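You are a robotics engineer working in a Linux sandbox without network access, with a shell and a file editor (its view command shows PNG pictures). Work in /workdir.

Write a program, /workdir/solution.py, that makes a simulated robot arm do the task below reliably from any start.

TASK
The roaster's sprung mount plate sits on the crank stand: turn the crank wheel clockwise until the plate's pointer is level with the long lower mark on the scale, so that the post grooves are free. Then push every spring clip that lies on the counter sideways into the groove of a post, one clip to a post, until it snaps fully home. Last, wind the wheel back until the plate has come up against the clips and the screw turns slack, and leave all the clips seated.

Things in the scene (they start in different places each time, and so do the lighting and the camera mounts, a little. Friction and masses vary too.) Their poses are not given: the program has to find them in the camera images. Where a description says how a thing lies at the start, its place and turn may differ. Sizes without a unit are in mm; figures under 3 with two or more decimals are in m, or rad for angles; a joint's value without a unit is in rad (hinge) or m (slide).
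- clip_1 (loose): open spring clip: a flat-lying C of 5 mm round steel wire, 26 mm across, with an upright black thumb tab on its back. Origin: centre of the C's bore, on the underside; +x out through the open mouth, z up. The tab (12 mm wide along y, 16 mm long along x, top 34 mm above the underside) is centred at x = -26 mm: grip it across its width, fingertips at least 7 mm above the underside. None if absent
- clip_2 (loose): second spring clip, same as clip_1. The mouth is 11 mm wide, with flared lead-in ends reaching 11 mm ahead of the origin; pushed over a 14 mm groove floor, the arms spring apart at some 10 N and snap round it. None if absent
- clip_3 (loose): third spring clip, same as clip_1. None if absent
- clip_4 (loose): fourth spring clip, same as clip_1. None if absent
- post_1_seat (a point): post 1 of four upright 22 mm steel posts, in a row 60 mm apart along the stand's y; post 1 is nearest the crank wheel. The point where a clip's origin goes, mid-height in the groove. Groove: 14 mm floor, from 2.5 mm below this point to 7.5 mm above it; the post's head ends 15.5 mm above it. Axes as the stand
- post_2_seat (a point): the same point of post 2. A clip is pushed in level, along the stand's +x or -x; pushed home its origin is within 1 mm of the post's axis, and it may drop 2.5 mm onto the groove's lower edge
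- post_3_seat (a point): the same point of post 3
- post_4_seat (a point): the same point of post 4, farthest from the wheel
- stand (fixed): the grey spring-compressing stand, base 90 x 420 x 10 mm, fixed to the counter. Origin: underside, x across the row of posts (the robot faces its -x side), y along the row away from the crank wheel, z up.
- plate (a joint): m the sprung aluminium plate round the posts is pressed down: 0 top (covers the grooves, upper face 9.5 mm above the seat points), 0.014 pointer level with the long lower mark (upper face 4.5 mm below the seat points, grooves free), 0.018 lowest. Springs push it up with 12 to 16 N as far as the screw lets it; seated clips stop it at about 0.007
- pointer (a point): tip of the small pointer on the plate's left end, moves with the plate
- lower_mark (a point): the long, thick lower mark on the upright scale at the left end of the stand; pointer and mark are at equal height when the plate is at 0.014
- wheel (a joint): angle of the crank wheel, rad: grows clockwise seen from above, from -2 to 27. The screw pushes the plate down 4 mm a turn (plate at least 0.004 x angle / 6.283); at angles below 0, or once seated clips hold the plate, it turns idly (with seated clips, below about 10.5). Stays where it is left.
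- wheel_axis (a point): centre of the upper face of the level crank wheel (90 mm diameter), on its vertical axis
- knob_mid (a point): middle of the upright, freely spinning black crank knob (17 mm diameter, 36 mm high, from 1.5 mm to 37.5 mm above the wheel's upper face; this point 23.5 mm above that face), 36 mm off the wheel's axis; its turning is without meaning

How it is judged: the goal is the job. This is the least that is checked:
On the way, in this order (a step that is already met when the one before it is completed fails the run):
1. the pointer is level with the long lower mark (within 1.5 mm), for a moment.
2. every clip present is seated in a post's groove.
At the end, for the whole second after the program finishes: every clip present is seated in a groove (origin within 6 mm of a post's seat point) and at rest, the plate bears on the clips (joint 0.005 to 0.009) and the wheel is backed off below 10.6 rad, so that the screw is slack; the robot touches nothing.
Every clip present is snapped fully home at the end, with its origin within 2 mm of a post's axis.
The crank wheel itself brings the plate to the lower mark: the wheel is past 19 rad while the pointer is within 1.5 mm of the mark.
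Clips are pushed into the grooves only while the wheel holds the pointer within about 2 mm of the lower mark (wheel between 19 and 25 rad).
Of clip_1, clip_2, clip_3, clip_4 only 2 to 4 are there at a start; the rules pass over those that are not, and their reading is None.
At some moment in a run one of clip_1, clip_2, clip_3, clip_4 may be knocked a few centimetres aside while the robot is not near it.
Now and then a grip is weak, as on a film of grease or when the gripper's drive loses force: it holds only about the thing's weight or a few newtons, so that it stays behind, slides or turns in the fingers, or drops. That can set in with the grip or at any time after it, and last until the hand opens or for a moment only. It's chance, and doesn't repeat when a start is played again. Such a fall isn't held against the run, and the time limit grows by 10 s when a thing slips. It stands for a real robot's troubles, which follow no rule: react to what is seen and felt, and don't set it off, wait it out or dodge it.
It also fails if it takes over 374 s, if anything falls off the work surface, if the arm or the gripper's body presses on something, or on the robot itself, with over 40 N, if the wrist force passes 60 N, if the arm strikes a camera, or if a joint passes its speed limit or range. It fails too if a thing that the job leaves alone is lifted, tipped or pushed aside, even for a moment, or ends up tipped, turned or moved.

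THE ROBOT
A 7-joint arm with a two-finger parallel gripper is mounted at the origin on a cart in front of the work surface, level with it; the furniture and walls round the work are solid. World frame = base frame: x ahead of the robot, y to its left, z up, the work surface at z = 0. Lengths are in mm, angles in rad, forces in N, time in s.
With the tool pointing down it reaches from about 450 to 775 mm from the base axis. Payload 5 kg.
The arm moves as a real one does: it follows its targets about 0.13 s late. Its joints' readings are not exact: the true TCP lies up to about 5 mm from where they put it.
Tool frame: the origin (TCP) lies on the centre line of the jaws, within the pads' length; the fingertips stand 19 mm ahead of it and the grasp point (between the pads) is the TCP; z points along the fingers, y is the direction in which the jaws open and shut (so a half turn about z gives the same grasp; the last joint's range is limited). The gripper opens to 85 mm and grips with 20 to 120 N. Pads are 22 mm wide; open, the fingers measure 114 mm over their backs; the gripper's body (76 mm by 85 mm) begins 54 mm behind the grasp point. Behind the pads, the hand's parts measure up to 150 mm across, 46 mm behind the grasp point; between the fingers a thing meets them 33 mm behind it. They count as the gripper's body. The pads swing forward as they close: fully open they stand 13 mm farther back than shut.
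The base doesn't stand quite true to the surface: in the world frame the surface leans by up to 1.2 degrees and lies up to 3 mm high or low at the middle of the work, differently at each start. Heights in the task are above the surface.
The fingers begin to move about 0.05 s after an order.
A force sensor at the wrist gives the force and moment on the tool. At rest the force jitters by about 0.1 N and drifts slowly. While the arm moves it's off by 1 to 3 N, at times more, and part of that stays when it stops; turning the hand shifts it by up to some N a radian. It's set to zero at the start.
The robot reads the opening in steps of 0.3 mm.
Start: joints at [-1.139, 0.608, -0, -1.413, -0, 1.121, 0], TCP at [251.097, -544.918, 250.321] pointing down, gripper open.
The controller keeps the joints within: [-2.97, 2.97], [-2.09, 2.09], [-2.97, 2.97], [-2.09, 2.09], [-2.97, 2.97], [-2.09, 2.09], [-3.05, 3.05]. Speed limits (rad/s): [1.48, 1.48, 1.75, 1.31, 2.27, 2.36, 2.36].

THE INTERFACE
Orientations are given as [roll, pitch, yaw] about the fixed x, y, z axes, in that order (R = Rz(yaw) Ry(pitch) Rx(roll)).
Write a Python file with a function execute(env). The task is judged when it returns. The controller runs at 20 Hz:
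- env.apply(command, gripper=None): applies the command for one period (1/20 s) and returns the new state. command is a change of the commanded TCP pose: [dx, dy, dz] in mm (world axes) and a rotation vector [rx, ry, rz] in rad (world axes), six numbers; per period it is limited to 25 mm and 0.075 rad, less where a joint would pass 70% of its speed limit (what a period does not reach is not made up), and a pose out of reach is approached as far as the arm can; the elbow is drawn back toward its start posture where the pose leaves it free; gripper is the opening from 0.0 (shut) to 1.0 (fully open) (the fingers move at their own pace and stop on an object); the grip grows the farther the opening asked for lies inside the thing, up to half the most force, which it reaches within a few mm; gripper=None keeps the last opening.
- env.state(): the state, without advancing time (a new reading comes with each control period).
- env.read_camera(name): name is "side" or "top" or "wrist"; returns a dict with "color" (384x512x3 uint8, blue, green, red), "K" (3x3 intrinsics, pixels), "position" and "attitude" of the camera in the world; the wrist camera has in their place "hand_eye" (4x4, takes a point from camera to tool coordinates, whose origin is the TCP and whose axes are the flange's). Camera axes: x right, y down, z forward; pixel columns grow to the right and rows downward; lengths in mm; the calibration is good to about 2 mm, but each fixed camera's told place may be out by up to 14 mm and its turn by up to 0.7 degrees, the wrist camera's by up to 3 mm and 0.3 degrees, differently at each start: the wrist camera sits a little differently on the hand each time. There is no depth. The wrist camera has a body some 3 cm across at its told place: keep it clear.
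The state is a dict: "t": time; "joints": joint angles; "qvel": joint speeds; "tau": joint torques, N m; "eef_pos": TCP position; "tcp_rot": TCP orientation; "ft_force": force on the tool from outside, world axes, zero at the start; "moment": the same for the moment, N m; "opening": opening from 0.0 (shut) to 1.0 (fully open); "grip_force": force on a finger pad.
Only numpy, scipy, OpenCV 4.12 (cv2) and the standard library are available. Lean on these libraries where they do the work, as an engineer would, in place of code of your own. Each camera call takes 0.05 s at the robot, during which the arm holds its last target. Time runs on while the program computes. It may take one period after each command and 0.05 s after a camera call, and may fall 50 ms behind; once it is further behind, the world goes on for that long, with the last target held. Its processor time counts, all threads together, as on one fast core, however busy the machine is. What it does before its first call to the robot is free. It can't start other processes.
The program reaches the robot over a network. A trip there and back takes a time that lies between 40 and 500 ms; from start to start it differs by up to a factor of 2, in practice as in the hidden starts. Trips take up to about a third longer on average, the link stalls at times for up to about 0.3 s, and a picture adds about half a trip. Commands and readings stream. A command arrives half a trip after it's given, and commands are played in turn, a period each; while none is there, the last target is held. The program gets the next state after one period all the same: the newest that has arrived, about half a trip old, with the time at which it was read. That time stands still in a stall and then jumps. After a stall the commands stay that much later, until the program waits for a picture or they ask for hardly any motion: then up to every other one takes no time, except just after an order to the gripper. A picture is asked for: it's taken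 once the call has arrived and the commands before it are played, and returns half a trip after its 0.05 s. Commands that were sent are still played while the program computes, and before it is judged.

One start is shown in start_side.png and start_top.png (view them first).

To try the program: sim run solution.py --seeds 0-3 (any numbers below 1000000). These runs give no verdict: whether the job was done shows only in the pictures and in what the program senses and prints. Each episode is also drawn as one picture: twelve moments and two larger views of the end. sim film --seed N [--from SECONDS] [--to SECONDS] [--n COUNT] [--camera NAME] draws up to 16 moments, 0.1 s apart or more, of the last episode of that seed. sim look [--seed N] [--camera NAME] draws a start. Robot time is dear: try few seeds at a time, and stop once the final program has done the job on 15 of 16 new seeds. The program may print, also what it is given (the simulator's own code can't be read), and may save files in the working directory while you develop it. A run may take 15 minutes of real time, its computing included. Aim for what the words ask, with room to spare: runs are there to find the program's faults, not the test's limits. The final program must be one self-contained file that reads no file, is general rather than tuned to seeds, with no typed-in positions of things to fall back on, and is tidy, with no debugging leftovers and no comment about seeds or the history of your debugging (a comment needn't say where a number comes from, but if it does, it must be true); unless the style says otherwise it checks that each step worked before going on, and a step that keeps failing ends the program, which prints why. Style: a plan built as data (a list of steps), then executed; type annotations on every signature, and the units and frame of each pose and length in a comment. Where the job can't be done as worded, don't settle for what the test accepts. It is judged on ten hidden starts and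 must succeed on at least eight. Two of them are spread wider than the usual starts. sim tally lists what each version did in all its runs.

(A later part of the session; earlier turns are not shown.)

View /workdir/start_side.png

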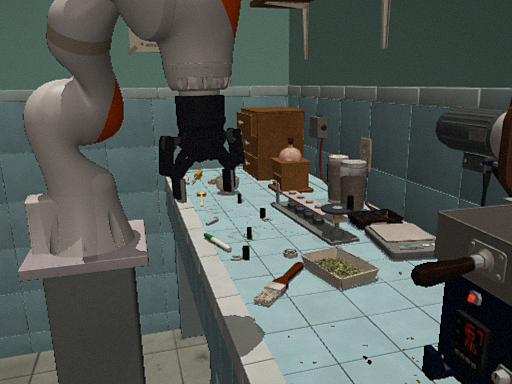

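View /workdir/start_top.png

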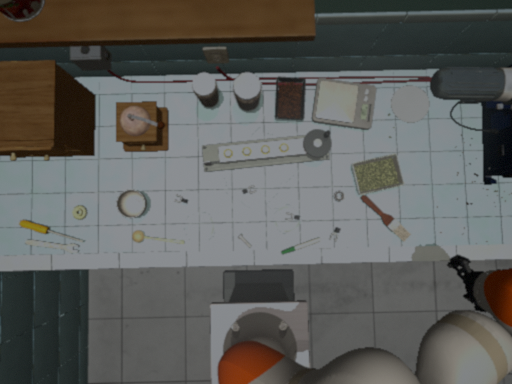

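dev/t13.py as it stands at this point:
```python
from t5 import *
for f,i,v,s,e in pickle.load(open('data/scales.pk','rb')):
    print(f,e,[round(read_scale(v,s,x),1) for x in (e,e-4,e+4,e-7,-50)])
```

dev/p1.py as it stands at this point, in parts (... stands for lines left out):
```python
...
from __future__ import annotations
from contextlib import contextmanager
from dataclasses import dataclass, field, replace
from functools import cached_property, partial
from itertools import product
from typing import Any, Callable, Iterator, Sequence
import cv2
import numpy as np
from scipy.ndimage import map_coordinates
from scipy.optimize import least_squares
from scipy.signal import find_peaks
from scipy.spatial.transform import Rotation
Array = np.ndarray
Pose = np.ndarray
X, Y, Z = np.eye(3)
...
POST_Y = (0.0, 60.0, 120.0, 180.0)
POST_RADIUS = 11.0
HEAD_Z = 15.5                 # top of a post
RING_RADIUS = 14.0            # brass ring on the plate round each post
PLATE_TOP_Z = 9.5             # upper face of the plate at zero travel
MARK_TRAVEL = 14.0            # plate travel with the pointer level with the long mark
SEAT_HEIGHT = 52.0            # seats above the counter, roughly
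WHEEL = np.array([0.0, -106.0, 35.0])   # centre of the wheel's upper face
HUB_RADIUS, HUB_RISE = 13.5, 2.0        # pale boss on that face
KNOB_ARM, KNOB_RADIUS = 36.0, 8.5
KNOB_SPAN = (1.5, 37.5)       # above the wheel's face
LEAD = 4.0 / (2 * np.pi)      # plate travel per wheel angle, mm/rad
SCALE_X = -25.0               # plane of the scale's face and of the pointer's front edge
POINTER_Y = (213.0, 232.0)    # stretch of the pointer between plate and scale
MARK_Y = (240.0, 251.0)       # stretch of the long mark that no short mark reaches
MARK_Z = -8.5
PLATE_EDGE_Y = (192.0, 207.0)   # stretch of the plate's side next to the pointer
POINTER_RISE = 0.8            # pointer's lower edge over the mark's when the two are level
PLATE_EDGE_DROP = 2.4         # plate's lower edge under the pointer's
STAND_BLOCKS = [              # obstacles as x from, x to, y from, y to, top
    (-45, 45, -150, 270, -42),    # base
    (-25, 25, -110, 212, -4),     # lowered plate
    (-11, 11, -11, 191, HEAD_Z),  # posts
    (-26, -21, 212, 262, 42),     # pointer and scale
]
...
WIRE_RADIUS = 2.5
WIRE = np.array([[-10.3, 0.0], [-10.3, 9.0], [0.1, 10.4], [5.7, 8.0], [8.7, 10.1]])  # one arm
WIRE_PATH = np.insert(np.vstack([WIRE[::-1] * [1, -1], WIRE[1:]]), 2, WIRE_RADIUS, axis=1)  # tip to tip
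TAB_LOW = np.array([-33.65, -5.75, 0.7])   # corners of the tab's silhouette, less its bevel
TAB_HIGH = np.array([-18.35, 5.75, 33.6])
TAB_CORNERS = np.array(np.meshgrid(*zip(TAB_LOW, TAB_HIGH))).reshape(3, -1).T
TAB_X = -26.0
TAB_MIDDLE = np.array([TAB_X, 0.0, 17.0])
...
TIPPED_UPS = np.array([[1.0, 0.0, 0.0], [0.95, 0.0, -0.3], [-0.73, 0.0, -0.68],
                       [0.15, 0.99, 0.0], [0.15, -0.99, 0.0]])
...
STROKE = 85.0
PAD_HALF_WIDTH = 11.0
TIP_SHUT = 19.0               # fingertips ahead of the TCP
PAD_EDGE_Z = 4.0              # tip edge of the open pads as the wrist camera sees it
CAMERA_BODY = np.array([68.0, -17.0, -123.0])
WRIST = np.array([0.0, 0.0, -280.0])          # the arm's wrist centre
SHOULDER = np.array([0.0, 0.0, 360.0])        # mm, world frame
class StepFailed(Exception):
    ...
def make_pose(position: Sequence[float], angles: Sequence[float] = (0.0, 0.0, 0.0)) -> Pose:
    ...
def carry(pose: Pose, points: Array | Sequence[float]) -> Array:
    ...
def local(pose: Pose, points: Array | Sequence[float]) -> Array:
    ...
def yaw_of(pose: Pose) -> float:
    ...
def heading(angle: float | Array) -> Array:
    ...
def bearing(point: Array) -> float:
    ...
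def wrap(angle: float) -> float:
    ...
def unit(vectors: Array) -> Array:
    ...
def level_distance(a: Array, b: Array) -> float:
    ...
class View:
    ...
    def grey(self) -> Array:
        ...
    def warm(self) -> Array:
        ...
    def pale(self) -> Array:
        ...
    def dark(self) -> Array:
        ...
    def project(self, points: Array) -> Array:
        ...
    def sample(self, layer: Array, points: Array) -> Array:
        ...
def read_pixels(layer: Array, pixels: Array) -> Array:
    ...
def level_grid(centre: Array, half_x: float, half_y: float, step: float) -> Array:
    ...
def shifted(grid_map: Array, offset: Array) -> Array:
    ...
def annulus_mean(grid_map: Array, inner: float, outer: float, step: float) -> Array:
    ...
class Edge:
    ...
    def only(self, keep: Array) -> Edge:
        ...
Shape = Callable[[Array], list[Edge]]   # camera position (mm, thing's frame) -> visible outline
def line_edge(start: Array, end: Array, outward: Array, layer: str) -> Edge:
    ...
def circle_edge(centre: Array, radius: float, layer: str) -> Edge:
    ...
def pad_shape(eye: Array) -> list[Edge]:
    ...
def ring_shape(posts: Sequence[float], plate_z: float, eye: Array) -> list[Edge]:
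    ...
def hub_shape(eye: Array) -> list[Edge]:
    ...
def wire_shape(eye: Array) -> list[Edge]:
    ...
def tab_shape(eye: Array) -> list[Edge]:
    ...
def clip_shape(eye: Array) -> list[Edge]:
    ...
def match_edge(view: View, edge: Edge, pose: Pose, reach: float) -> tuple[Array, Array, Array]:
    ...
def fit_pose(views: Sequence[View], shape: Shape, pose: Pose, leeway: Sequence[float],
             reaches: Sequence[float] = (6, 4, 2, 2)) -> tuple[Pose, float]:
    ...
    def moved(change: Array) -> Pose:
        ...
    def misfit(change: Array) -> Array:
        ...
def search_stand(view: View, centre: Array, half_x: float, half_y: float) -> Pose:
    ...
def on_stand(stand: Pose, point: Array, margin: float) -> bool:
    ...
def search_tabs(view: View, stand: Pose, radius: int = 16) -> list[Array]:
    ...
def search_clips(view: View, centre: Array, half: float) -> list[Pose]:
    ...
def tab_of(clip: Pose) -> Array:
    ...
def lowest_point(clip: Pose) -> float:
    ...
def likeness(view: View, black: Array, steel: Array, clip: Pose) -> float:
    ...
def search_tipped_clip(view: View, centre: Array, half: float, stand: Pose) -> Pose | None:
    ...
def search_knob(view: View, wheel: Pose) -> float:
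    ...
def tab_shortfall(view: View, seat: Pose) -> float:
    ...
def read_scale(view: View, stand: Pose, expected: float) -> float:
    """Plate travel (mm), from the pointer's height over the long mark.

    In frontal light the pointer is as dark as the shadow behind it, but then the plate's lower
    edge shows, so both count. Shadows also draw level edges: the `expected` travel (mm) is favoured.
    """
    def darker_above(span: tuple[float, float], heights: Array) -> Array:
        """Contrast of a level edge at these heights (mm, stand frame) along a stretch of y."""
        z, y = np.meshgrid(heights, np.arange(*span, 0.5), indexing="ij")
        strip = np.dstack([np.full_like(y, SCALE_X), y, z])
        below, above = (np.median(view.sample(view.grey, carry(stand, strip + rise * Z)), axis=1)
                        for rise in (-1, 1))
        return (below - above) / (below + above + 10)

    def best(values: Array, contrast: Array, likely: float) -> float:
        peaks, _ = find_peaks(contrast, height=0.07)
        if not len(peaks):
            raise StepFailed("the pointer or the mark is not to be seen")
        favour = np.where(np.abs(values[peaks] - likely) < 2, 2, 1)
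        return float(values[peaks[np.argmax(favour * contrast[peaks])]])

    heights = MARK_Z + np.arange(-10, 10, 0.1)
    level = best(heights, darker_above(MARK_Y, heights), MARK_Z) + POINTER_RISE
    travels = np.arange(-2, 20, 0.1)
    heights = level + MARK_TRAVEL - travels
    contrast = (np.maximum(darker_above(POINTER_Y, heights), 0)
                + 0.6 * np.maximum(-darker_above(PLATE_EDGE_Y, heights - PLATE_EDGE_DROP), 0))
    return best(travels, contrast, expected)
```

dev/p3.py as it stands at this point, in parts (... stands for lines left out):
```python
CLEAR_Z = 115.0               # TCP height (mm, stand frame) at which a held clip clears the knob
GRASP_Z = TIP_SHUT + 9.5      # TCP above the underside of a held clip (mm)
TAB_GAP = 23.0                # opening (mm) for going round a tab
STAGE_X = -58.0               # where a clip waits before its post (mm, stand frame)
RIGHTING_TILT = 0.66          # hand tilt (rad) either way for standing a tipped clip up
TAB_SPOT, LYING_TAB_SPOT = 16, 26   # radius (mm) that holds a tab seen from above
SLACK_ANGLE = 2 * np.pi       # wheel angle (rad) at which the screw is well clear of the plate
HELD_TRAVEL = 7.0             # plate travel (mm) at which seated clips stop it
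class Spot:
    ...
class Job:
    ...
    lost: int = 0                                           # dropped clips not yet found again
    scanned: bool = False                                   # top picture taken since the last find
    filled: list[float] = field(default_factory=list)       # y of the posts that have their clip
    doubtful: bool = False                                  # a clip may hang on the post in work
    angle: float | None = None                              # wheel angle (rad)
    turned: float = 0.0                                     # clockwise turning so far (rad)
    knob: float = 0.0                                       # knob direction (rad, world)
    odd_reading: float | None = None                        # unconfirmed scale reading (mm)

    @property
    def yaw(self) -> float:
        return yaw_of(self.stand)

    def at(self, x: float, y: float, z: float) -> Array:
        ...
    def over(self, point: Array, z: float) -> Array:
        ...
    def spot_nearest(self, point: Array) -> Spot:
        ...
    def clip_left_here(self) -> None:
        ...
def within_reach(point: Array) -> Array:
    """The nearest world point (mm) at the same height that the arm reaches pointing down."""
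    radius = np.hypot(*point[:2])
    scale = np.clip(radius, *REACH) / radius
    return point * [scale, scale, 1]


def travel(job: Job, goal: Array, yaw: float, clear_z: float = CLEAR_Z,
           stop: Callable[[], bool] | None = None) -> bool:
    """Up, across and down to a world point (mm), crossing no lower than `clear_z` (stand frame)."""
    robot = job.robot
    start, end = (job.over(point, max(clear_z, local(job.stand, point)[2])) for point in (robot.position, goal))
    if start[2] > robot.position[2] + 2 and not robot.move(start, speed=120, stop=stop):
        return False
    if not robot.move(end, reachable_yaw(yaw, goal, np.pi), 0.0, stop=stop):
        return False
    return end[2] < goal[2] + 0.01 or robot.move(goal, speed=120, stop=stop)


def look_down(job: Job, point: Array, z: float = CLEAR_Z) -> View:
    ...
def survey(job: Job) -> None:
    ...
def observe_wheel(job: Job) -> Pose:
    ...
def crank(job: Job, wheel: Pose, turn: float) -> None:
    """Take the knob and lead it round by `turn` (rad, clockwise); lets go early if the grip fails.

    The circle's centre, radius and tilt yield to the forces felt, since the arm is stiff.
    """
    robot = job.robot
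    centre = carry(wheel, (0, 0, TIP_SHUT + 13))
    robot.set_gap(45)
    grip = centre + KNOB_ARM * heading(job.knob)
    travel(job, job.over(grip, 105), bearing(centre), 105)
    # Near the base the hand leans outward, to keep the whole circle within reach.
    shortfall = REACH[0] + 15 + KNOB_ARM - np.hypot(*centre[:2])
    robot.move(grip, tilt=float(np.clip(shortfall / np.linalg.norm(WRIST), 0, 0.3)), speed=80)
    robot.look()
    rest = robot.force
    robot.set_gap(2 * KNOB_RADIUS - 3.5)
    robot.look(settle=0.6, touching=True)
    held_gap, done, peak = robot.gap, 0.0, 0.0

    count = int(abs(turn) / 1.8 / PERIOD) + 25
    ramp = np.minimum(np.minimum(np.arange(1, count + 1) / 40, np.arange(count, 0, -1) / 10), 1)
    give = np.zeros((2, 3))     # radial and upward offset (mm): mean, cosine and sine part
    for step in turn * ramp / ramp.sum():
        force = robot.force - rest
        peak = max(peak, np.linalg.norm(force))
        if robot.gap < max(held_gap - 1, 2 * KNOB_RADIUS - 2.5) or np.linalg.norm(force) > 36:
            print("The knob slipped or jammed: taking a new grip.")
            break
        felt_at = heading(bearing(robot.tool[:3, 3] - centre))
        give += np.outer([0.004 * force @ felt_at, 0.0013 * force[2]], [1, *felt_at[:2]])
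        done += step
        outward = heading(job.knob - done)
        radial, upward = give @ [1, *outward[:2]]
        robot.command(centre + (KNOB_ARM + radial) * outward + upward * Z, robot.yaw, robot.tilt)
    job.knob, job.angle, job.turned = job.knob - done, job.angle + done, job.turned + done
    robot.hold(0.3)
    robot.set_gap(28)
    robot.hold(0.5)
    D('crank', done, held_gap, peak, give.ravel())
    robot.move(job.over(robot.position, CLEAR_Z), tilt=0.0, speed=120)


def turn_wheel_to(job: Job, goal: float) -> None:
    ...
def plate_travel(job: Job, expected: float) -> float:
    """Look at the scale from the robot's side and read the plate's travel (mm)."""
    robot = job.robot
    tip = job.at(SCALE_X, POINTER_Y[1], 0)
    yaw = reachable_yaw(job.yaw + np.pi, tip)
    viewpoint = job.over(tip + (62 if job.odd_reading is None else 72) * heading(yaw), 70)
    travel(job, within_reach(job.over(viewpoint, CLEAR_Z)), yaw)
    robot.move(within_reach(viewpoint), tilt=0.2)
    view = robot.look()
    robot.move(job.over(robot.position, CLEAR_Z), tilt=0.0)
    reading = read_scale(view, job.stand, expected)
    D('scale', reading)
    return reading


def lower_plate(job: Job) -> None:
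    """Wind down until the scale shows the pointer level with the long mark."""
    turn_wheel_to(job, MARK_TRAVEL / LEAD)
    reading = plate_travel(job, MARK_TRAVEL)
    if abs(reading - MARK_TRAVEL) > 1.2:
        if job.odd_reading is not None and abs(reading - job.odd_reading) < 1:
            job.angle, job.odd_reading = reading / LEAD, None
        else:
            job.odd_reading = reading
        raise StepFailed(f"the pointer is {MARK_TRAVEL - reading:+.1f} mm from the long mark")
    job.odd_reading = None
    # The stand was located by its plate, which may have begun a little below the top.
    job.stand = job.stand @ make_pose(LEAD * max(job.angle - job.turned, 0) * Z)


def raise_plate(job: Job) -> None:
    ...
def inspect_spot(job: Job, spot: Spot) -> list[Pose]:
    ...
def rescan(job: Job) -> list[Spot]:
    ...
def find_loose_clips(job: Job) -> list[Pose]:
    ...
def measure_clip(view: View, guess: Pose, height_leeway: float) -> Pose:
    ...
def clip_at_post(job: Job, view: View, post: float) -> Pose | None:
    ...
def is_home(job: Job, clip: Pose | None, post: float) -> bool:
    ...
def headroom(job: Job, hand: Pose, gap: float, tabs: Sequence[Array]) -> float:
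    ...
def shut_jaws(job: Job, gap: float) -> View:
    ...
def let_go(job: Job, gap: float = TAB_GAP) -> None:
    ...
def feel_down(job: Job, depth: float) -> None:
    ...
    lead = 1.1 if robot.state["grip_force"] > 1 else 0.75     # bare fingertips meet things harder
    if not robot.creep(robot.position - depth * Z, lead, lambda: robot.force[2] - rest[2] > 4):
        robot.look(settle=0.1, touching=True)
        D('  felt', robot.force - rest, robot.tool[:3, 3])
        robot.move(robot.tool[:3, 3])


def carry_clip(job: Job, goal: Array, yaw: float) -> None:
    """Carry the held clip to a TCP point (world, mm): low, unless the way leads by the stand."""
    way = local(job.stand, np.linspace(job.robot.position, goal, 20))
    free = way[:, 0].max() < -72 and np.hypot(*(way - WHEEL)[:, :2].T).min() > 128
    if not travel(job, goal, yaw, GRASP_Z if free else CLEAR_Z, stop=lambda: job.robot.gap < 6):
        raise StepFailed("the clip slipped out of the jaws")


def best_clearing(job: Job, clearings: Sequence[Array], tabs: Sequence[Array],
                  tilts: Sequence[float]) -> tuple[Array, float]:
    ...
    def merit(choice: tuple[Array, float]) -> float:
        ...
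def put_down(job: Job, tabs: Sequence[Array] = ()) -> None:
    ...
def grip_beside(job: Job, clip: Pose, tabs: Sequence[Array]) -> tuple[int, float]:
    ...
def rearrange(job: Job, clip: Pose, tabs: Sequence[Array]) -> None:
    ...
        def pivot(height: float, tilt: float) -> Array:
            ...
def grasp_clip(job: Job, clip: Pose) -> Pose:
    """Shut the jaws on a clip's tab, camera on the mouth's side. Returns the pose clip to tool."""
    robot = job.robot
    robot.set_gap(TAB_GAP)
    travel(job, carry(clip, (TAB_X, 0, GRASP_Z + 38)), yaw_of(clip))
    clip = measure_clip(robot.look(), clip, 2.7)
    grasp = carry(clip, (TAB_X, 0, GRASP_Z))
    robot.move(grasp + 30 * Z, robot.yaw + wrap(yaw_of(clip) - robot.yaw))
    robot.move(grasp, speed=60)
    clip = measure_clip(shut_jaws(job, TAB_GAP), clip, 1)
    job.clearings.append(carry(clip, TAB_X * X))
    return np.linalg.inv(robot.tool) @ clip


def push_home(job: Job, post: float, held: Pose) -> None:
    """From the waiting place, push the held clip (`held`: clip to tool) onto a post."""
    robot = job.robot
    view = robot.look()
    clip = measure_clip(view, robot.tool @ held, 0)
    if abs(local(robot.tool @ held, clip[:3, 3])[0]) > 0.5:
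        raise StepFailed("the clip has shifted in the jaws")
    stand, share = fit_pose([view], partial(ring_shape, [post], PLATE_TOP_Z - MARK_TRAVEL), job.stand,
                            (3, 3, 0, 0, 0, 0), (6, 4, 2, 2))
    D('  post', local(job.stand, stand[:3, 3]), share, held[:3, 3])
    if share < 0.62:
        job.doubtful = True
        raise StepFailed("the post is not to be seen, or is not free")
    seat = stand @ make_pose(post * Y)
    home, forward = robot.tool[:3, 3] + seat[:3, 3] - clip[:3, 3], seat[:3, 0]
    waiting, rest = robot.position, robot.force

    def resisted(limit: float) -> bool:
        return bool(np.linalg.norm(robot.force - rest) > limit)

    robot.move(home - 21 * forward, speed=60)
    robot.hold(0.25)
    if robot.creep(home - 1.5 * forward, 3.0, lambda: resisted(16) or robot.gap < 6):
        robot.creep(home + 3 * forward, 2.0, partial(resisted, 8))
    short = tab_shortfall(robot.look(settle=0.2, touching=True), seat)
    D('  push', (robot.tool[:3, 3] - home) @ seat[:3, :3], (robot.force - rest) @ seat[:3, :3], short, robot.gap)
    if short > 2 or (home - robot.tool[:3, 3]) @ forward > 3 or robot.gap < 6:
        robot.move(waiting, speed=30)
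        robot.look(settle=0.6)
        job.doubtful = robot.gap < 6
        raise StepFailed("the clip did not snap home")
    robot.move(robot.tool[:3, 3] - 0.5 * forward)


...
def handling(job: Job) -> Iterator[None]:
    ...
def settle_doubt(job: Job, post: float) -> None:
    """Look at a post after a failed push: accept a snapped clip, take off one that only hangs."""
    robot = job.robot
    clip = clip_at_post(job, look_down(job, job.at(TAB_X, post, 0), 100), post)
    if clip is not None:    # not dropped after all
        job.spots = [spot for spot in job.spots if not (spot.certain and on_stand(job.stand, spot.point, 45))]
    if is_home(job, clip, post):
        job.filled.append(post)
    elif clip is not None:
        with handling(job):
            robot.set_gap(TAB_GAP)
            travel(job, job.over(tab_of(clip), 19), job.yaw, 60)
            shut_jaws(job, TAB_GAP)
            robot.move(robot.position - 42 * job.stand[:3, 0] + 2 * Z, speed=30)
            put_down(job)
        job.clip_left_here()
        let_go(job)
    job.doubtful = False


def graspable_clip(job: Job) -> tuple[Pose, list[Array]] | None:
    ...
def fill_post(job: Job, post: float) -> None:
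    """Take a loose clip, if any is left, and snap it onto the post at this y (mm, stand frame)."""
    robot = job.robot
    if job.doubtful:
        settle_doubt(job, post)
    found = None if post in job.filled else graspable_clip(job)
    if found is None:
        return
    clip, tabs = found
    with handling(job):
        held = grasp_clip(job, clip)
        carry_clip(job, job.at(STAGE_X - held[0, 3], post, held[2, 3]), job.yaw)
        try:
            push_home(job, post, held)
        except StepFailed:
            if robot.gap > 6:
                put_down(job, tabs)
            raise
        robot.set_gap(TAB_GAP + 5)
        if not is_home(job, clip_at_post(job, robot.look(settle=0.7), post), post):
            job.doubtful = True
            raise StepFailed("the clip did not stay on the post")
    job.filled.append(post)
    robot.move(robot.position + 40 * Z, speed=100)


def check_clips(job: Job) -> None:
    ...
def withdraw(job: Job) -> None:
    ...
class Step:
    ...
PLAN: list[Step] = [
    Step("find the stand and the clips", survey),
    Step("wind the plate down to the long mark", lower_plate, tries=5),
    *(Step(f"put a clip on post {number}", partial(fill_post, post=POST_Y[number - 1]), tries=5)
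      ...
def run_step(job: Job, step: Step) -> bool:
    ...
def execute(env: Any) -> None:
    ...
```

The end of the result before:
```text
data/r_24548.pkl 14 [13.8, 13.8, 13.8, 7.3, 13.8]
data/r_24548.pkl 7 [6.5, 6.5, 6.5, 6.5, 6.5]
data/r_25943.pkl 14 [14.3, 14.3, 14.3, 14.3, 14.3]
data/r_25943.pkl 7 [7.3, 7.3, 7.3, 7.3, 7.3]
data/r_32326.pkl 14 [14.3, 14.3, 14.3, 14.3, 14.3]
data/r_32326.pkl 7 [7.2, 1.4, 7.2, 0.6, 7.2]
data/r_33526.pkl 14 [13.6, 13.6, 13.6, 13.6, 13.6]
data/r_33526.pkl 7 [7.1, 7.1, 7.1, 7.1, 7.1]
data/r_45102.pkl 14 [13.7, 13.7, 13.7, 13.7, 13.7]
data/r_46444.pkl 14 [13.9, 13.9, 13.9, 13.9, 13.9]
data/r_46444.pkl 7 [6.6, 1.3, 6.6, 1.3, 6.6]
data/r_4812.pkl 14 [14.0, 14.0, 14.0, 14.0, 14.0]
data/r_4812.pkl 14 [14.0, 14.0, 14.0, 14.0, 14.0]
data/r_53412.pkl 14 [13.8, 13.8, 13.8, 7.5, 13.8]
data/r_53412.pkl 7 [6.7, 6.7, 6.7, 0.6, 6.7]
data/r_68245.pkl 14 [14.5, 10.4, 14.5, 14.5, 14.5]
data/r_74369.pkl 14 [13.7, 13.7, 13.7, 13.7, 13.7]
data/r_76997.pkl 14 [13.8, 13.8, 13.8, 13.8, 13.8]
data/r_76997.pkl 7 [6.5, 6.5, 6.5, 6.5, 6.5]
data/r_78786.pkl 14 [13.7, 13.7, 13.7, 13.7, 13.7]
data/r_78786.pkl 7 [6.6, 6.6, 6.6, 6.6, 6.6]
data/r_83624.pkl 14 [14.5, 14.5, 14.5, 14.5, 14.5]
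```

```bash
cd /workdir; python3 - <<'E'
def rep(s,a,b):
    assert a in s,a
    return s.replace(a,b)
s=open('dev/p1.py').read()
s=rep(s,"< 2, 2, 1)","< 2, 1.35, 1)").replace("travel (mm) is favoured.","travel (mm) breaks\n    near ties.")
open('dev/p1.py','w').write(s)
s=open('dev/p3.py').read()
s=rep(s,'''clear_z: float = CLEAR_Z,
           stop:''','''clear_z: float = CLEAR_Z, tilt: float = 0.0,
           stop:''')
s=rep(s,"reachable_yaw(yaw, goal, np.pi), 0.0, stop","reachable_yaw(yaw, goal, np.pi), tilt, stop")
s=rep(s,"def carry_clip(job: Job, goal: Array, yaw: float) -> None:","def carry_clip(job: Job, goal: Array, yaw: float, tilt: float = 0.0) -> None:")
s=rep(s,"else CLEAR_Z, stop=lambda","else CLEAR_Z, tilt, lambda")
s=rep(s,'''def travel(''','''def reaching_tilt(point: Array, yaw: float) -> float:
    """Hand tilt (rad) that leans the wrist out far enough to reach a world point (mm) near the base."""
    shortfall = max(REACH[0] - np.hypot(*point[:2]), 0)
    return float(np.clip(shortfall / (np.linalg.norm(WRIST) * np.cos(yaw - bearing(point))), -0.2, 0.2))


def travel(''')
s=rep(s,'''    # Near the base the hand leans outward, to keep the whole circle within reach.
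    shortfall = REACH[0] + 15 + KNOB_ARM - np.hypot(*centre[:2])
    robot.move(grip, tilt=float(np.clip(shortfall / np.linalg.norm(WRIST), 0, 0.3)), speed=80)
''','''    robot.move(grip, tilt=reaching_tilt(centre - (KNOB_ARM + 10) * heading(robot.yaw), robot.yaw), speed=80)
''')
s=rep(s,'''    travel(job, carry(clip, (TAB_X, 0, GRASP_Z + 38)), yaw_of(clip))
    clip = measure_clip(robot.look(), clip, 2.7)
    grasp = carry(clip, (TAB_X, 0, GRASP_Z))
''','''    tilt = reaching_tilt(tab_of(clip), yaw_of(clip))
    tcp = np.array([TAB_X + TIP_SHUT * tilt, 0, GRASP_Z + PAD_HALF_WIDTH * abs(tilt) / 2])   # mm, clip frame
    travel(job, carry(clip, tcp + 38 * Z), yaw_of(clip), tilt=tilt)
    clip = measure_clip(robot.look(), clip, 3)
    grasp = carry(clip, tcp)
''')
s=rep(s,"        carry_clip(job, job.at(STAGE_X - held[0, 3], post, held[2, 3]), job.yaw)\n","        ahead = hand_pose(np.zeros(3), job.yaw, robot.tilt)[:3, :3] @ held[:3, 3]\n        carry_clip(job, job.at(STAGE_X, post, 0) - ahead, job.yaw, robot.tilt)\n")
s=rep(s,'''        raise StepFailed("the clip has shifted in the jaws")
''','''        raise StepFailed("the clip has shifted in the jaws")
    if abs(local(clip, carry(robot.tool, TIP_SHUT * Z))[0] - TAB_X) > 4:
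        raise StepFailed("the pads are not on the middle of the tab")
''')
s=rep(s,"    odd_reading: float | None = None ","    scale_looks: int = 0\n    odd_reading: float | None = None ")
s=rep(s,"(62 if job.odd_reading is None else 72) * heading(yaw), 70)","(62, 72, 52)[job.scale_looks % 3] * heading(yaw), 70)")
s=rep(s,'''    reading = read_scale(view, job.stand, expected)
    D('scale', reading)
    return reading
''','''    job.scale_looks += 1
    return read_scale(view, job.stand, expected)
''')
s=rep(s,"    job.odd_reading = None\n    # The","    job.scale_looks = 0\n    print(f\"Wheel at {job.angle:.1f} rad, pointer {MARK_TRAVEL - reading:+.1f} mm from the long mark.\")\n    # The")
s=rep(s,'''        job.odd_reading = reading
        raise StepFailed(f"the plate stands at {reading:.1f} mm, not against the clips")
''','''        raise StepFailed(f"the plate is {reading:.1f} mm down, not against the clips")
    print(f"Wheel at {job.angle:.1f} rad, plate held {reading:.1f} mm down.")
''')
s=rep(s,"    job.filled.append(post)\n    robot.move(robot.position + 40 * Z, speed=100)","    job.filled.append(post)\n    robot.move(robot.position + 40 * Z, speed=100)")
open('dev/p3.py','w').write(s)
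E
python3 dev/t13.py | head -30; cat dev/p3.py
```

```text
data/r_24548.pkl 14 [13.8, 13.8, 13.8, 7.3, 13.8]
data/r_24548.pkl 7 [6.5, 6.5, 6.5, 6.5, 6.5]
data/r_25943.pkl 14 [14.3, 14.3, 14.3, 14.3, 14.3]
data/r_25943.pkl 7 [7.3, 7.3, 7.3, 7.3, 7.3]
data/r_32326.pkl 14 [14.3, 14.3, 14.3, 14.3, 14.3]
data/r_32326.pkl 7 [7.2, 7.2, 7.2, 7.2, 7.2]
data/r_33526.pkl 14 [13.6, 13.6, 13.6, 13.6, 13.6]
data/r_33526.pkl 7 [7.1, 7.1, 7.1, 7.1, 7.1]
data/r_45102.pkl 14 [13.7, 13.7, 13.7, 13.7, 13.7]
data/r_46444.pkl 14 [13.9, 13.9, 13.9, 13.9, 13.9]
data/r_46444.pkl 7 [6.6, 6.6, 6.6, 6.6, 6.6]
data/r_4812.pkl 14 [14.0, 14.0, 14.0, 14.0, 14.0]
data/r_4812.pkl 14 [14.0, 14.0, 14.0, 14.0, 14.0]
data/r_53412.pkl 14 [13.8, 13.8, 13.8, 13.8, 13.8]
data/r_53412.pkl 7 [6.7, 6.7, 6.7, 6.7, 6.7]
data/r_68245.pkl 14 [14.5, 14.5, 14.5, 14.5, 14.5]
data/r_74369.pkl 14 [13.7, 13.7, 13.7, 13.7, 13.7]
data/r_76997.pkl 14 [13.8, 13.8, 13.8, 13.8, 13.8]
data/r_76997.pkl 7 [6.5, 6.5, 6.5, 6.5, 6.5]
data/r_78786.pkl 14 [13.7, 13.7, 13.7, 13.7, 13.7]
data/r_78786.pkl 7 [6.6, 6.6, 6.6, 6.6, 6.6]
data/r_83624.pkl 14 [14.5, 14.5, 14.5, 14.5, 14.5]


# ---------------------------------------------------------------------------- the job

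CLEAR_Z = 115.0               # TCP height (mm, stand frame) at which a held clip clears the knob
GRASP_Z = TIP_SHUT + 9.5      # TCP above the underside of a held clip (mm)
TAB_GAP = 23.0                # opening (mm) for going round a tab
STAGE_X = -58.0               # where a clip waits before its post (mm, stand frame)
RIGHTING_TILT = 0.66          # hand tilt (rad) either way for standing a tipped clip up
TAB_SPOT, LYING_TAB_SPOT = 16, 26   # radius (mm) that holds a tab seen from above
SLACK_ANGLE = 2 * np.pi       # wheel angle (rad) at which the screw is well clear of the plate
HELD_TRAVEL = 7.0             # plate travel (mm) at which seated clips stop it


@dataclass(eq=False)
class Spot:
    """A place to look for a loose clip."""
    point: Array              # mm, world
    certain: bool = False     # the hand left or lost a clip here


@dataclass
class Job:
    """What is known so far. Points and poses are in the world frame (mm)."""
    robot: Robot
    home: Array                                             # TCP point out of the top camera's way
    stand: Pose = field(default_factory=lambda: np.eye(4))
    top_offset: Array = field(default_factory=lambda: np.zeros(3))   # error of the top camera
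    spots: list[Spot] = field(default_factory=list)
    empty_spots: list[Array] = field(default_factory=list)  # spots that held no clip
    clearings: list[Array] = field(default_factory=list)    # points on the counter where clips lay
    lost: int = 0                                           # dropped clips not yet found again
    scanned: bool = False                                   # top picture taken since the last find
    filled: list[float] = field(default_factory=list)       # y of the posts that have their clip
    doubtful: bool = False                                  # a clip may hang on the post in work
    angle: float | None = None                              # wheel angle (rad)
    turned: float = 0.0                                     # clockwise turning so far (rad)
    knob: float = 0.0                                       # knob direction (rad, world)
    scale_looks: int = 0
    odd_reading: float | None = None                        # unconfirmed scale reading (mm)

    @property
    def yaw(self) -> float:
        return yaw_of(self.stand)

    def at(self, x: float, y: float, z: float) -> Array:
        """World point of a point in the stand frame (mm)."""
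        return carry(self.stand, (x, y, z))

    def over(self, point: Array, z: float) -> Array:
        """World point over another one, at a height (mm) in the stand frame."""
        return point + (z - local(self.stand, point)[2]) * Z

    def spot_nearest(self, point: Array) -> Spot:
        return min(self.spots, key=lambda spot: level_distance(spot.point, point))

    def clip_left_here(self) -> None:
        self.spots.append(Spot(self.robot.tool[:3, 3], certain=True))


def within_reach(point: Array) -> Array:
    """The nearest world point (mm) at the same height that the arm reaches pointing down."""
    radius = np.hypot(*point[:2])
    scale = np.clip(radius, *REACH) / radius
    return point * [scale, scale, 1]


def reaching_tilt(point: Array, yaw: float) -> float:
    """Hand tilt (rad) that leans the wrist out far enough to reach a world point (mm) near the base."""
    shortfall = max(REACH[0] - np.hypot(*point[:2]), 0)
    return float(np.clip(shortfall / (np.linalg.norm(WRIST) * np.cos(yaw - bearing(point))), -0.2, 0.2))


def travel(job: Job, goal: Array, yaw: float, clear_z: float = CLEAR_Z, tilt: float = 0.0,
           stop: Callable[[], bool] | None = None) -> bool:
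    """Up, across and down to a world point (mm), crossing no lower than `clear_z` (stand frame)."""
    robot = job.robot
    start, end = (job.over(point, max(clear_z, local(job.stand, point)[2])) for point in (robot.position, goal))
    if start[2] > robot.position[2] + 2 and not robot.move(start, speed=120, stop=stop):
        return False
    if not robot.move(end, reachable_yaw(yaw, goal, np.pi), tilt, stop=stop):
        return False
    return end[2] < goal[2] + 0.01 or robot.move(goal, speed=120, stop=stop)


def look_down(job: Job, point: Array, z: float = CLEAR_Z) -> View:
    """Picture with open jaws from nearly straight above a world point; `z` is in the stand frame."""
    job.robot.set_gap(STROKE)
    travel(job, within_reach(job.over(point, z) - 45 * heading(job.yaw)), job.yaw)
    return job.robot.look()


# ---- survey

def survey(job: Job) -> None:
    """Find the stand and the clips, and calibrate the wrist camera on the gripper's own pads."""
    robot = job.robot
    travel(job, job.home, bearing(job.home))
    top = robot.look("top", settle=0.2)
    job.stand = from_top = search_stand(top, np.array([sum(REACH) / 2, 0.0]), 300, 560)
    views = [look_down(job, job.at(0, 50, 0), 200)]
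    job.stand = search_stand(views[0], job.at(0, 50, 0), 200, 260)
    views += [look_down(job, job.at(0, y, 0)) for y in (150, 10)]

    hand_eye = np.linalg.inv(robot.tool) @ views[-1].pose
    backlit = View(np.max([view.image for view in views], axis=0), views[0].K, hand_eye)
    pads, share = fit_pose([backlit], pad_shape, np.eye(4), (3, 3, 3, 0, 0, 0), (14, 8, 4, 2, 2))
    D('pads', pads[:3, 3], share)
    if share < 0.6:
        raise StepFailed("the pads are not to be seen")
    robot.camera_fix = np.linalg.inv(pads) @ robot.camera_fix
    fix = np.linalg.inv(pads @ hand_eye) @ hand_eye
    views = [replace(view, pose=view.pose @ fix) for view in views[1:]]

    job.stand, share = fit_pose(views, partial(ring_shape, POST_Y, PLATE_TOP_Z), job.stand,
                                (5, 5, 8, 0.02, 0, 0.03), (8, 5, 3, 2))
    D('stand', job.stand[:3, 3], job.yaw, share)
    if share < 0.5:
        raise StepFailed("the rings round the posts are not to be seen")
    job.top_offset = (job.stand[:3, 3] - from_top[:3, 3]) * [1, 1, 0]
    tabs = search_tabs(top, from_top, TAB_SPOT)
    job.spots = [Spot(tab + job.top_offset) for tab in tabs]
    job.empty_spots = [point + job.top_offset for point in search_tabs(top, from_top, LYING_TAB_SPOT)
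                       if all(level_distance(point, tab) > 25 for tab in tabs)]
    D('spots', np.array(tabs) + job.top_offset)


# ---- the crank

def observe_wheel(job: Job) -> Pose:
    """Pose of the wheel's face; brings the wheel angle up to date from where the knob stands."""
    view = look_down(job, job.at(*WHEEL), 130)
    wheel, share = fit_pose([view], hub_shape, job.stand @ make_pose(WHEEL), (3, 3, 0, 0, 0, 0))
    if share < 0.4:
        raise StepFailed("the wheel's hub is not to be seen")
    knob = search_knob(view, wheel)
    if job.angle is None:       # at angle 0 the knob stands on the stand's +x side
        job.angle = wrap(job.yaw - knob)
    else:
        job.angle += wrap(job.knob - knob)
        job.turned += wrap(job.knob - knob)
    D('wheel', local(job.stand, wheel[:3, 3]), share, job.angle, wrap(job.knob - knob))
    job.knob = knob
    return wheel


def crank(job: Job, wheel: Pose, turn: float) -> None:
    """Take the knob and lead it round by `turn` (rad, clockwise); lets go early if the grip fails.

    The circle's centre, radius and tilt yield to the forces felt, since the arm is stiff.
    """
    robot = job.robot
    centre = carry(wheel, (0, 0, TIP_SHUT + 13))
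    robot.set_gap(45)
    grip = centre + KNOB_ARM * heading(job.knob)
    travel(job, job.over(grip, 105), bearing(centre), 105)
    robot.move(grip, tilt=reaching_tilt(centre - (KNOB_ARM + 10) * heading(robot.yaw), robot.yaw), speed=80)
    robot.look()
    rest = robot.force
    robot.set_gap(2 * KNOB_RADIUS - 3.5)
    robot.look(settle=0.6, touching=True)
    held_gap, done, peak = robot.gap, 0.0, 0.0

    count = int(abs(turn) / 1.8 / PERIOD) + 25
    ramp = np.minimum(np.minimum(np.arange(1, count + 1) / 40, np.arange(count, 0, -1) / 10), 1)
    give = np.zeros((2, 3))     # radial and upward offset (mm): mean, cosine and sine part
    for step in turn * ramp / ramp.sum():
        force = robot.force - rest
        peak = max(peak, np.linalg.norm(force))
        if robot.gap < max(held_gap - 1, 2 * KNOB_RADIUS - 2.5) or np.linalg.norm(force) > 36:
            print("The knob slipped or jammed: taking a new grip.")
            break
        felt_at = heading(bearing(robot.tool[:3, 3] - centre))
        give += np.outer([0.004 * force @ felt_at, 0.0013 * force[2]], [1, *felt_at[:2]])
        done += step
        outward = heading(job.knob - done)
        radial, upward = give @ [1, *outward[:2]]
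        robot.command(centre + (KNOB_ARM + radial) * outward + upward * Z, robot.yaw, robot.tilt)
    job.knob, job.angle, job.turned = job.knob - done, job.angle + done, job.turned + done
    robot.hold(0.3)
    robot.set_gap(28)
    robot.hold(0.5)
    D('crank', done, held_gap, peak, give.ravel())
    robot.move(job.over(robot.position, CLEAR_Z), tilt=0.0, speed=120)


def turn_wheel_to(job: Job, goal: float) -> None:
    """Crank until the knob is seen at the wheel angle `goal` (rad)."""
    wheel = observe_wheel(job)
    for _ in range(5):
        if abs(goal - job.angle) < 0.25:
            return
        crank(job, wheel, goal - job.angle)
        wheel = observe_wheel(job)
    raise StepFailed("the wheel does not follow the hand")


def plate_travel(job: Job, expected: float) -> float:
    """Look at the scale from the robot's side and read the plate's travel (mm)."""
    robot = job.robot
    tip = job.at(SCALE_X, POINTER_Y[1], 0)
    yaw = reachable_yaw(job.yaw + np.pi, tip)
    viewpoint = job.over(tip + (62, 72, 52)[job.scale_looks % 3] * heading(yaw), 70)
    travel(job, within_reach(job.over(viewpoint, CLEAR_Z)), yaw)
    robot.move(within_reach(viewpoint), tilt=0.2)
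    view = robot.look()
    robot.move(job.over(robot.position, CLEAR_Z), tilt=0.0)
    job.scale_looks += 1
    return read_scale(view, job.stand, expected)


def lower_plate(job: Job) -> None:
    """Wind down until the scale shows the pointer level with the long mark."""
    turn_wheel_to(job, MARK_TRAVEL / LEAD)
    reading = plate_travel(job, MARK_TRAVEL)
    if abs(reading - MARK_TRAVEL) > 1.2:
        if job.odd_reading is not None and abs(reading - job.odd_reading) < 1:
            job.angle, job.odd_reading = reading / LEAD, None
        else:
            job.odd_reading = reading
        raise StepFailed(f"the pointer is {MARK_TRAVEL - reading:+.1f} mm from the long mark")
    job.scale_looks = 0
    print(f"Wheel at {job.angle:.1f} rad, pointer {MARK_TRAVEL - reading:+.1f} mm from the long mark.")
    # The stand was located by its plate, which may have begun a little below the top.
    job.stand = job.stand @ make_pose(LEAD * max(job.angle - job.turned, 0) * Z)


def raise_plate(job: Job) -> None:
    """Wind back past the point where the clips stop the plate, and see that they did."""
    turn_wheel_to(job, SLACK_ANGLE)
    reading = plate_travel(job, HELD_TRAVEL)
    if abs(reading - HELD_TRAVEL) > 2:
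        raise StepFailed(f"the plate is {reading:.1f} mm down, not against the clips")
    print(f"Wheel at {job.angle:.1f} rad, plate held {reading:.1f} mm down.")


# ---- finding the clips

def inspect_spot(job: Job, spot: Spot) -> list[Pose]:
    """Rough poses of the clips round a spot, the nearest first."""
    view = look_down(job, spot.point)
    centre, clips = job.over(spot.point, -SEAT_HEIGHT), []
    for guess in search_clips(view, centre, 90):
        clip, share = fit_pose([view], clip_shape, guess, (3, 3, 0, 0, 0, 0.1), (4, 3, 2))
        if share > 0.4: D('  cand', clip[:3, 3], share)
        if (share > 0.65 and not on_stand(job.stand, tab_of(clip), 0)
                and all(level_distance(tab_of(clip), tab_of(other)) > 10 for other in clips)):
            clips.append(clip)
    if not clips and (spot.certain or job.lost):
        tipped = search_tipped_clip(view, centre, 110, job.stand)
        clips = [] if tipped is None else [tipped]
    return sorted(clips, key=lambda clip: level_distance(tab_of(clip), centre))


def rescan(job: Job) -> list[Spot]:
    """Move aside and list, from the top camera, the places where a clip may still lie."""
    travel(job, job.home, bearing(job.home))
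    top = job.robot.look("top", settle=0.2)
    tabs = search_tabs(top, make_pose(-job.top_offset) @ job.stand, LYING_TAB_SPOT if job.lost else TAB_SPOT)
    points = [tab + job.top_offset for tab in tabs]
    if job.lost:    # the top camera cannot tell a tab from the stand's dark base
        points += [job.at(-70, y, -SEAT_HEIGHT) for y in (-40, 60, 160)]
    D('rescan', np.array(points))
    return [Spot(point) for point in points
            if all(level_distance(point, empty) > 12 for empty in job.empty_spots)]


def find_loose_clips(job: Job) -> list[Pose]:
    """Rough poses of a loose clip and of its neighbours; none once the counter is seen to be clear."""
    while job.spots or not job.scanned:
        if not job.spots:
            job.spots, job.scanned = rescan(job), True
            continue
        spot = job.spot_nearest(job.robot.position)
        clips = inspect_spot(job, spot)
        if clips:
            job.spots.remove(job.spot_nearest(tab_of(clips[0])))
            if job.scanned:
                job.lost, job.scanned = max(job.lost - 1, 0), False
            return clips
        job.spots.remove(spot)
        if spot.certain:
            job.lost += 1
        else:
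            job.empty_spots.append(spot.point)
    return []


def measure_clip(view: View, guess: Pose, height_leeway: float) -> Pose:
    """Pose of an upright clip from a close picture of its wire; its height may be out (mm)."""
    clip, share = fit_pose([view], wire_shape, guess, (3, 3, height_leeway, 0, 0, 0.1), (8, 5, 3, 2, 2))
    D('  clip', local(guess, clip[:3, 3]), share)
    if share < 0.55:
< truncated lines 316-339 >
...HUT), (14, gap / 2 + 15, 0), (14, gap / 2 + 33, -24), (14, 66, -72)])
    rims = np.vstack([np.linspace(a, b, 6) for a, b in zip(rims, rims[1:])] + [(38, 43, -54), (45, 45, -150)])
    signs = np.array(list(product((-1, 0, 1), (-1, -0.8, 0.8, 1), (1,))))
    camera = CAMERA_BODY + 17 * np.array(list(product((-1, 1), repeat=3)))
    points = carry(hand, np.vstack([(rims[:, None] * signs).reshape(-1, 3), camera]))
    x, y, z = local(job.stand, points).T
    blocks = STAND_BLOCKS + [(-38, -18, post - 7, post + 7, 34) for post in job.filled]
    discs = [(job.at(*WHEEL), 45, WHEEL[2] + HUB_RISE),
             (job.at(*WHEEL) + KNOB_ARM * heading(job.knob), KNOB_RADIUS, WHEEL[2] + KNOB_SPAN[1]),
             *((tab, 11, TAB_HIGH[2] - SEAT_HEIGHT) for tab in tabs)]
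    rooms = [z[(x > x0 - 2) & (x < x1 + 2) & (y > y0 - 2) & (y < y1 + 2)] - top for x0, x1, y0, y1, top in blocks]
    rooms += [z[np.hypot(*(points - centre)[:, :2].T) < radius + 2] - top for centre, radius, top in discs]
    return float(np.concatenate(rooms).min(initial=100))


def shut_jaws(job: Job, gap: float) -> View:
    """Shut the jaws, which stand `gap` mm open round a tab; a grip felt to be weak is taken anew."""
    robot = job.robot
    for _ in range(3):
        robot.hold(0.15)
        robot.set_gap(0)
        view = robot.look(settle=0.6 + gap / 200, touching=True)
        D('  grip', robot.gap, robot.state['grip_force'], robot.force, robot.tool[:3, 3])
        if robot.gap < 8:
            raise StepFailed("the jaws shut on nothing")
        if robot.state["grip_force"] > 35:
            return view
        print("The grip is weak: taking a new one.")
        robot.set_gap(gap)
        robot.hold(0.5)
    raise StepFailed("the grip stays weak")


def let_go(job: Job, gap: float = TAB_GAP) -> None:
    """Open to `gap` (mm) and draw the fingers straight back."""
    robot = job.robot
    robot.set_gap(gap)
    robot.hold(0.5)
    robot.move(robot.position - 40 * robot.target[:3, 2], speed=100)
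    if robot.tilt:
        robot.move(robot.position + 40 * Z, tilt=0.0)


def feel_down(job: Job, depth: float) -> None:
    """Sink by up to `depth` (mm), until the fingers or the clip in them meet something."""
    robot = job.robot
    robot.look()
    rest = robot.force
    lead = 1.1 if robot.state["grip_force"] > 1 else 0.75     # bare fingertips meet things harder
    if not robot.creep(robot.position - depth * Z, lead, lambda: robot.force[2] - rest[2] > 4):
        robot.look(settle=0.1, touching=True)
        D('  felt', robot.force - rest, robot.tool[:3, 3])
        robot.move(robot.tool[:3, 3])


def carry_clip(job: Job, goal: Array, yaw: float, tilt: float = 0.0) -> None:
    """Carry the held clip to a TCP point (world, mm): low, unless the way leads by the stand."""
    way = local(job.stand, np.linspace(job.robot.position, goal, 20))
    free = way[:, 0].max() < -72 and np.hypot(*(way - WHEEL)[:, :2].T).min() > 128
    if not travel(job, goal, yaw, GRASP_Z if free else CLEAR_Z, tilt, lambda: job.robot.gap < 6):
        raise StepFailed("the clip slipped out of the jaws")


def best_clearing(job: Job, clearings: Sequence[Array], tabs: Sequence[Array],
                  tilts: Sequence[float]) -> tuple[Array, float]:
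    """The point on the counter (world, mm) and hand yaw with most room for these hand tilts."""
    tabs = [*tabs, *(spot.point for spot in job.spots)]

    def merit(choice: tuple[Array, float]) -> float:
        point, yaw = choice
        hands = [hand_pose(point + 25 * Z, yaw, tilt) for tilt in tilts]
        room = min(headroom(job, hand, TAB_GAP, tabs) for hand in hands)
        stretch = min(np.linalg.norm(carry(hand, WRIST) - SHOULDER) for hand in hands)
        outlying = max(abs(hand_part[1]) for hand in hands for hand_part in (hand[:3, 3], carry(hand, CAMERA_BODY)))
        spacing = min((level_distance(point, tab) for tab in tabs), default=np.inf)
        return (min(room, 20) + min(stretch - REACH[0] - 15, 0) + min(spacing - 60, 0)
                - 0.02 * outlying - abs(wrap(yaw - job.yaw)))

    return max(product(clearings, np.radians(np.arange(0.0, 360.0, 15.0))), key=merit)


def put_down(job: Job, tabs: Sequence[Array] = ()) -> None:
    """Stand a badly held, roughly upright clip on a clear part of the counter."""
    point, yaw = best_clearing(job, job.clearings, tabs, [0.0])
    carry_clip(job, point + (GRASP_Z + 15) * Z, yaw)
    feel_down(job, 17)


def grip_beside(job: Job, clip: Pose, tabs: Sequence[Array]) -> tuple[int, float]:
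    """Grip the tab of a clip however it lies, across whichever sides leave the hand room.

    Returns the clip axis (0 to 2) that lies along the jaws, and the opening (mm) that frees it.
    """
    robot = job.robot
    floor = job.over(tab_of(clip), -SEAT_HEIGHT)[2]
    for axis, shift, side in product((1, 0, 2), (0, -6, 6), (-1, 1)):
        gap = (TAB_HIGH - TAB_LOW)[axis] + 13
        yaw = bearing(clip[:3, axis]) + side * np.pi / 2
        grip = carry(clip, TAB_MIDDLE + (0 if axis == 2 else 4) * Z) + shift * heading(yaw)
        grip[2] = floor + TIP_SHUT + 4
        if abs(clip[2, axis]) < 0.6 and headroom(job, hand_pose(grip, yaw), gap, tabs) > 0:
            break
    else:
        raise StepFailed("a clip lies where the hand has no room")
    D('  beside', axis, shift, side, local(job.stand, grip))
    robot.set_gap(gap)
    travel(job, grip + 45 * Z, yaw)
    seen, share = fit_pose([robot.look()], clip_shape, clip, (2, 2, 2, 0.03, 0.03, 0.03), (8, 5, 3, 2))
    D('  refit', tab_of(seen) - tab_of(clip), share)
    if share > 0.5:
        grip[:2] += (tab_of(seen) - tab_of(clip))[:2]
    robot.move(grip + 3 * Z, speed=50)
    feel_down(job, 12)
    robot.move(robot.position + 4 * Z)
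    shut_jaws(job, gap)
    return axis, gap


def rearrange(job: Job, clip: Pose, tabs: Sequence[Array]) -> None:
    """Take a tipped or hemmed-in clip to a clearing, and stand it up there.

    The hand grips it leaning one way, leans as far the other way, and lets it settle.
    """
    robot = job.robot
    tipped = clip[2, 2] < 0.8
    axis, gap = grip_beside(job, clip, tabs)
    floor = robot.position - (TIP_SHUT + 4) * Z
    clip = make_pose((floor[2] - lowest_point(clip)) * Z) @ clip
    held = np.linalg.inv(robot.target) @ clip
    lean = float(np.copysign(RIGHTING_TILT, held[0, 2])) if tipped and axis != 2 else 0.0
    point, yaw = best_clearing(job, job.clearings or [floor], tabs, [lean, -lean])
    D('  clearing', point, yaw, lean)
    carry_clip(job, point + (TIP_SHUT + 8) * Z, yaw)
    feel_down(job, 7)
    if lean:
        def pivot(height: float, tilt: float) -> Array:
            """TCP point (world, mm) that puts the pads' front part at a height over the clearing."""
            return point + height * Z - 11 * hand_pose(point, robot.yaw, tilt)[:3, 2]

        robot.set_gap(gap)
        robot.hold(0.5)
        clip = robot.target @ held
        robot.move(robot.position + 4 * Z)
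        robot.move(pivot(19, lean), tilt=lean)
        feel_down(job, 3)
        robot.move(robot.position + 0.5 * Z)
        shut_jaws(job, gap)
        held = np.linalg.inv(robot.target) @ clip
        robot.move(pivot(52, lean), speed=60)
        robot.move(pivot(52, -lean), tilt=-lean)
        robot.move(robot.position + (point[2] + 6 - lowest_point(robot.target @ held)) * Z, speed=50)
        feel_down(job, 10)
    let_go(job, gap + 4)


def grasp_clip(job: Job, clip: Pose) -> Pose:
    """Shut the jaws on a clip's tab, camera on the mouth's side. Returns the pose clip to tool."""
    robot = job.robot
    robot.set_gap(TAB_GAP)
    tilt = reaching_tilt(tab_of(clip), yaw_of(clip))
    tcp = np.array([TAB_X + TIP_SHUT * tilt, 0, GRASP_Z + PAD_HALF_WIDTH * abs(tilt) / 2])   # mm, clip frame
    travel(job, carry(clip, tcp + 38 * Z), yaw_of(clip), tilt=tilt)
    clip = measure_clip(robot.look(), clip, 3)
    grasp = carry(clip, tcp)
    robot.move(grasp + 30 * Z, robot.yaw + wrap(yaw_of(clip) - robot.yaw))
    robot.move(grasp, speed=60)
    clip = measure_clip(shut_jaws(job, TAB_GAP), clip, 1)
    job.clearings.append(carry(clip, TAB_X * X))
    return np.linalg.inv(robot.tool) @ clip


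def push_home(job: Job, post: float, held: Pose) -> None:
    """From the waiting place, push the held clip (`held`: clip to tool) onto a post."""
    robot = job.robot
    view = robot.look()
    clip = measure_clip(view, robot.tool @ held, 0)
    if abs(local(robot.tool @ held, clip[:3, 3])[0]) > 0.5:
        raise StepFailed("the clip has shifted in the jaws")
    if abs(local(clip, carry(robot.tool, TIP_SHUT * Z))[0] - TAB_X) > 4:
        raise StepFailed("the pads are not on the middle of the tab")
    stand, share = fit_pose([view], partial(ring_shape, [post], PLATE_TOP_Z - MARK_TRAVEL), job.stand,
                            (3, 3, 0, 0, 0, 0), (6, 4, 2, 2))
    D('  post', local(job.stand, stand[:3, 3]), share, held[:3, 3])
    if share < 0.62:
        job.doubtful = True
        raise StepFailed("the post is not to be seen, or is not free")
    seat = stand @ make_pose(post * Y)
    home, forward = robot.tool[:3, 3] + seat[:3, 3] - clip[:3, 3], seat[:3, 0]
    waiting, rest = robot.position, robot.force

    def resisted(limit: float) -> bool:
        return bool(np.linalg.norm(robot.force - rest) > limit)

    robot.move(home - 21 * forward, speed=60)
    robot.hold(0.25)
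    if robot.creep(home - 1.5 * forward, 3.0, lambda: resisted(16) or robot.gap < 6):
        robot.creep(home + 3 * forward, 2.0, partial(resisted, 8))
    short = tab_shortfall(robot.look(settle=0.2, touching=True), seat)
    D('  push', (robot.tool[:3, 3] - home) @ seat[:3, :3], (robot.force - rest) @ seat[:3, :3], short, robot.gap)
    if short > 2 or (home - robot.tool[:3, 3]) @ forward > 3 or robot.gap < 6:
        robot.move(waiting, speed=30)
        robot.look(settle=0.6)
        job.doubtful = robot.gap < 6
        raise StepFailed("the clip did not snap home")
    robot.move(robot.tool[:3, 3] - 0.5 * forward)


@contextmanager
def handling(job: Job) -> Iterator[None]:
    """If handling a clip fails, note where to look for it and get the hand clear."""
    try:
        yield
    except StepFailed:
        job.clip_left_here()
        let_go(job, max(job.robot.gap + 10, TAB_GAP))
        raise


def settle_doubt(job: Job, post: float) -> None:
    """Look at a post after a failed push: accept a snapped clip, take off one that only hangs."""
    robot = job.robot
    clip = clip_at_post(job, look_down(job, job.at(TAB_X, post, 0), 100), post)
    if clip is not None:    # not dropped after all
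        job.spots = [spot for spot in job.spots if not (spot.certain and on_stand(job.stand, spot.point, 45))]
    if is_home(job, clip, post):
        job.filled.append(post)
    elif clip is not None:
        with handling(job):
            robot.set_gap(TAB_GAP)
            travel(job, job.over(tab_of(clip), 19), job.yaw, 60)
            shut_jaws(job, TAB_GAP)
            robot.move(robot.position - 42 * job.stand[:3, 0] + 2 * Z, speed=30)
            put_down(job)
        job.clip_left_here()
        let_go(job)
    job.doubtful = False


def graspable_clip(job: Job) -> tuple[Pose, list[Array]] | None:
    """An upright loose clip with room for the hand and its neighbours' tabs (world, mm), if any is left."""
    for _ in range(4):
        clips = find_loose_clips(job)
        if not clips:
            return None
        clip, tabs = clips[0], [tab_of(other) for other in clips[1:]]
        hand = hand_pose(carry(clip, (TAB_X, 0, GRASP_Z)), yaw_of(clip))
        if clip[2, 2] > 0.8 and headroom(job, hand, TAB_GAP, tabs) > 0:
            return clip, tabs
        print("A clip lies tipped over or hemmed in: moving it.")
        with handling(job):
            rearrange(job, clip, tabs)
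        job.clip_left_here()
    raise StepFailed("a clip will not stand up")


def fill_post(job: Job, post: float) -> None:
    """Take a loose clip, if any is left, and snap it onto the post at this y (mm, stand frame)."""
    robot = job.robot
    if job.doubtful:
        settle_doubt(job, post)
    found = None if post in job.filled else graspable_clip(job)
    if found is None:
        return
    clip, tabs = found
    with handling(job):
        held = grasp_clip(job, clip)
        ahead = hand_pose(np.zeros(3), job.yaw, robot.tilt)[:3, :3] @ held[:3, 3]
        carry_clip(job, job.at(STAGE_X, post, 0) - ahead, job.yaw, robot.tilt)
        try:
            push_home(job, post, held)
        except StepFailed:
            if robot.gap > 6:
                put_down(job, tabs)
            raise
        robot.set_gap(TAB_GAP + 5)
        if not is_home(job, clip_at_post(job, robot.look(settle=0.7), post), post):
            job.doubtful = True
            raise StepFailed("the clip did not stay on the post")
    job.filled.append(post)
    robot.move(robot.position + 40 * Z, speed=100)


def check_clips(job: Job) -> None:
    """See that no clip has gone missing and that each is still on its post."""
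    if job.lost or len(job.filled) < 2:
        raise StepFailed("a clip is nowhere to be found")
    for first in range(0, len(job.filled), 2):
        posts = job.filled[first:first + 2]
        view = look_down(job, job.at(TAB_X, float(np.mean(posts)), 0), 100)
        if not all([is_home(job, clip_at_post(job, view, post), post) for post in posts]):
            raise StepFailed("a clip has left its post")


def withdraw(job: Job) -> None:
    """End well above the work, at rest."""
    job.robot.move(job.over(job.robot.position, 180))
    job.robot.look()


# ---------------------------------------------------------------------------- the plan

@dataclass(frozen=True)
class Step:
    """An action that checks its own result and raises StepFailed if that is wrong."""
    name: str
    action: Callable[[Job], None]
    tries: int = 2


PLAN: list[Step] = [
    Step("find the stand and the clips", survey),
    Step("wind the plate down to the long mark", lower_plate, tries=5),
    *(Step(f"put a clip on post {number}", partial(fill_post, post=POST_Y[number - 1]), tries=5)
      for number in (4, 3, 2, 1)),
    Step("check the clips", check_clips),
    Step("wind the plate back against the clips", raise_plate, tries=3),
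    Step("check the clips under load", check_clips),
    Step("withdraw", withdraw),
]


def run_step(job: Job, step: Step) -> bool:
    for attempt in range(1, step.tries + 1):
        try:
            step.action(job)
            return True
        except StepFailed as reason:
            print(f"{step.name}, try {attempt} of {step.tries}: {reason}")
    return False


def execute(env: Any) -> None:
    robot = Robot(env)
    job = Job(robot, home=robot.position)
    for step in PLAN:
        if not run_step(job, step):
            print(f"Stopped: could not {step.name}.")
            withdraw(job)
            return
    print(f"Done: {len(job.filled)} clips seated, the plate against them, the screw slack.")
```

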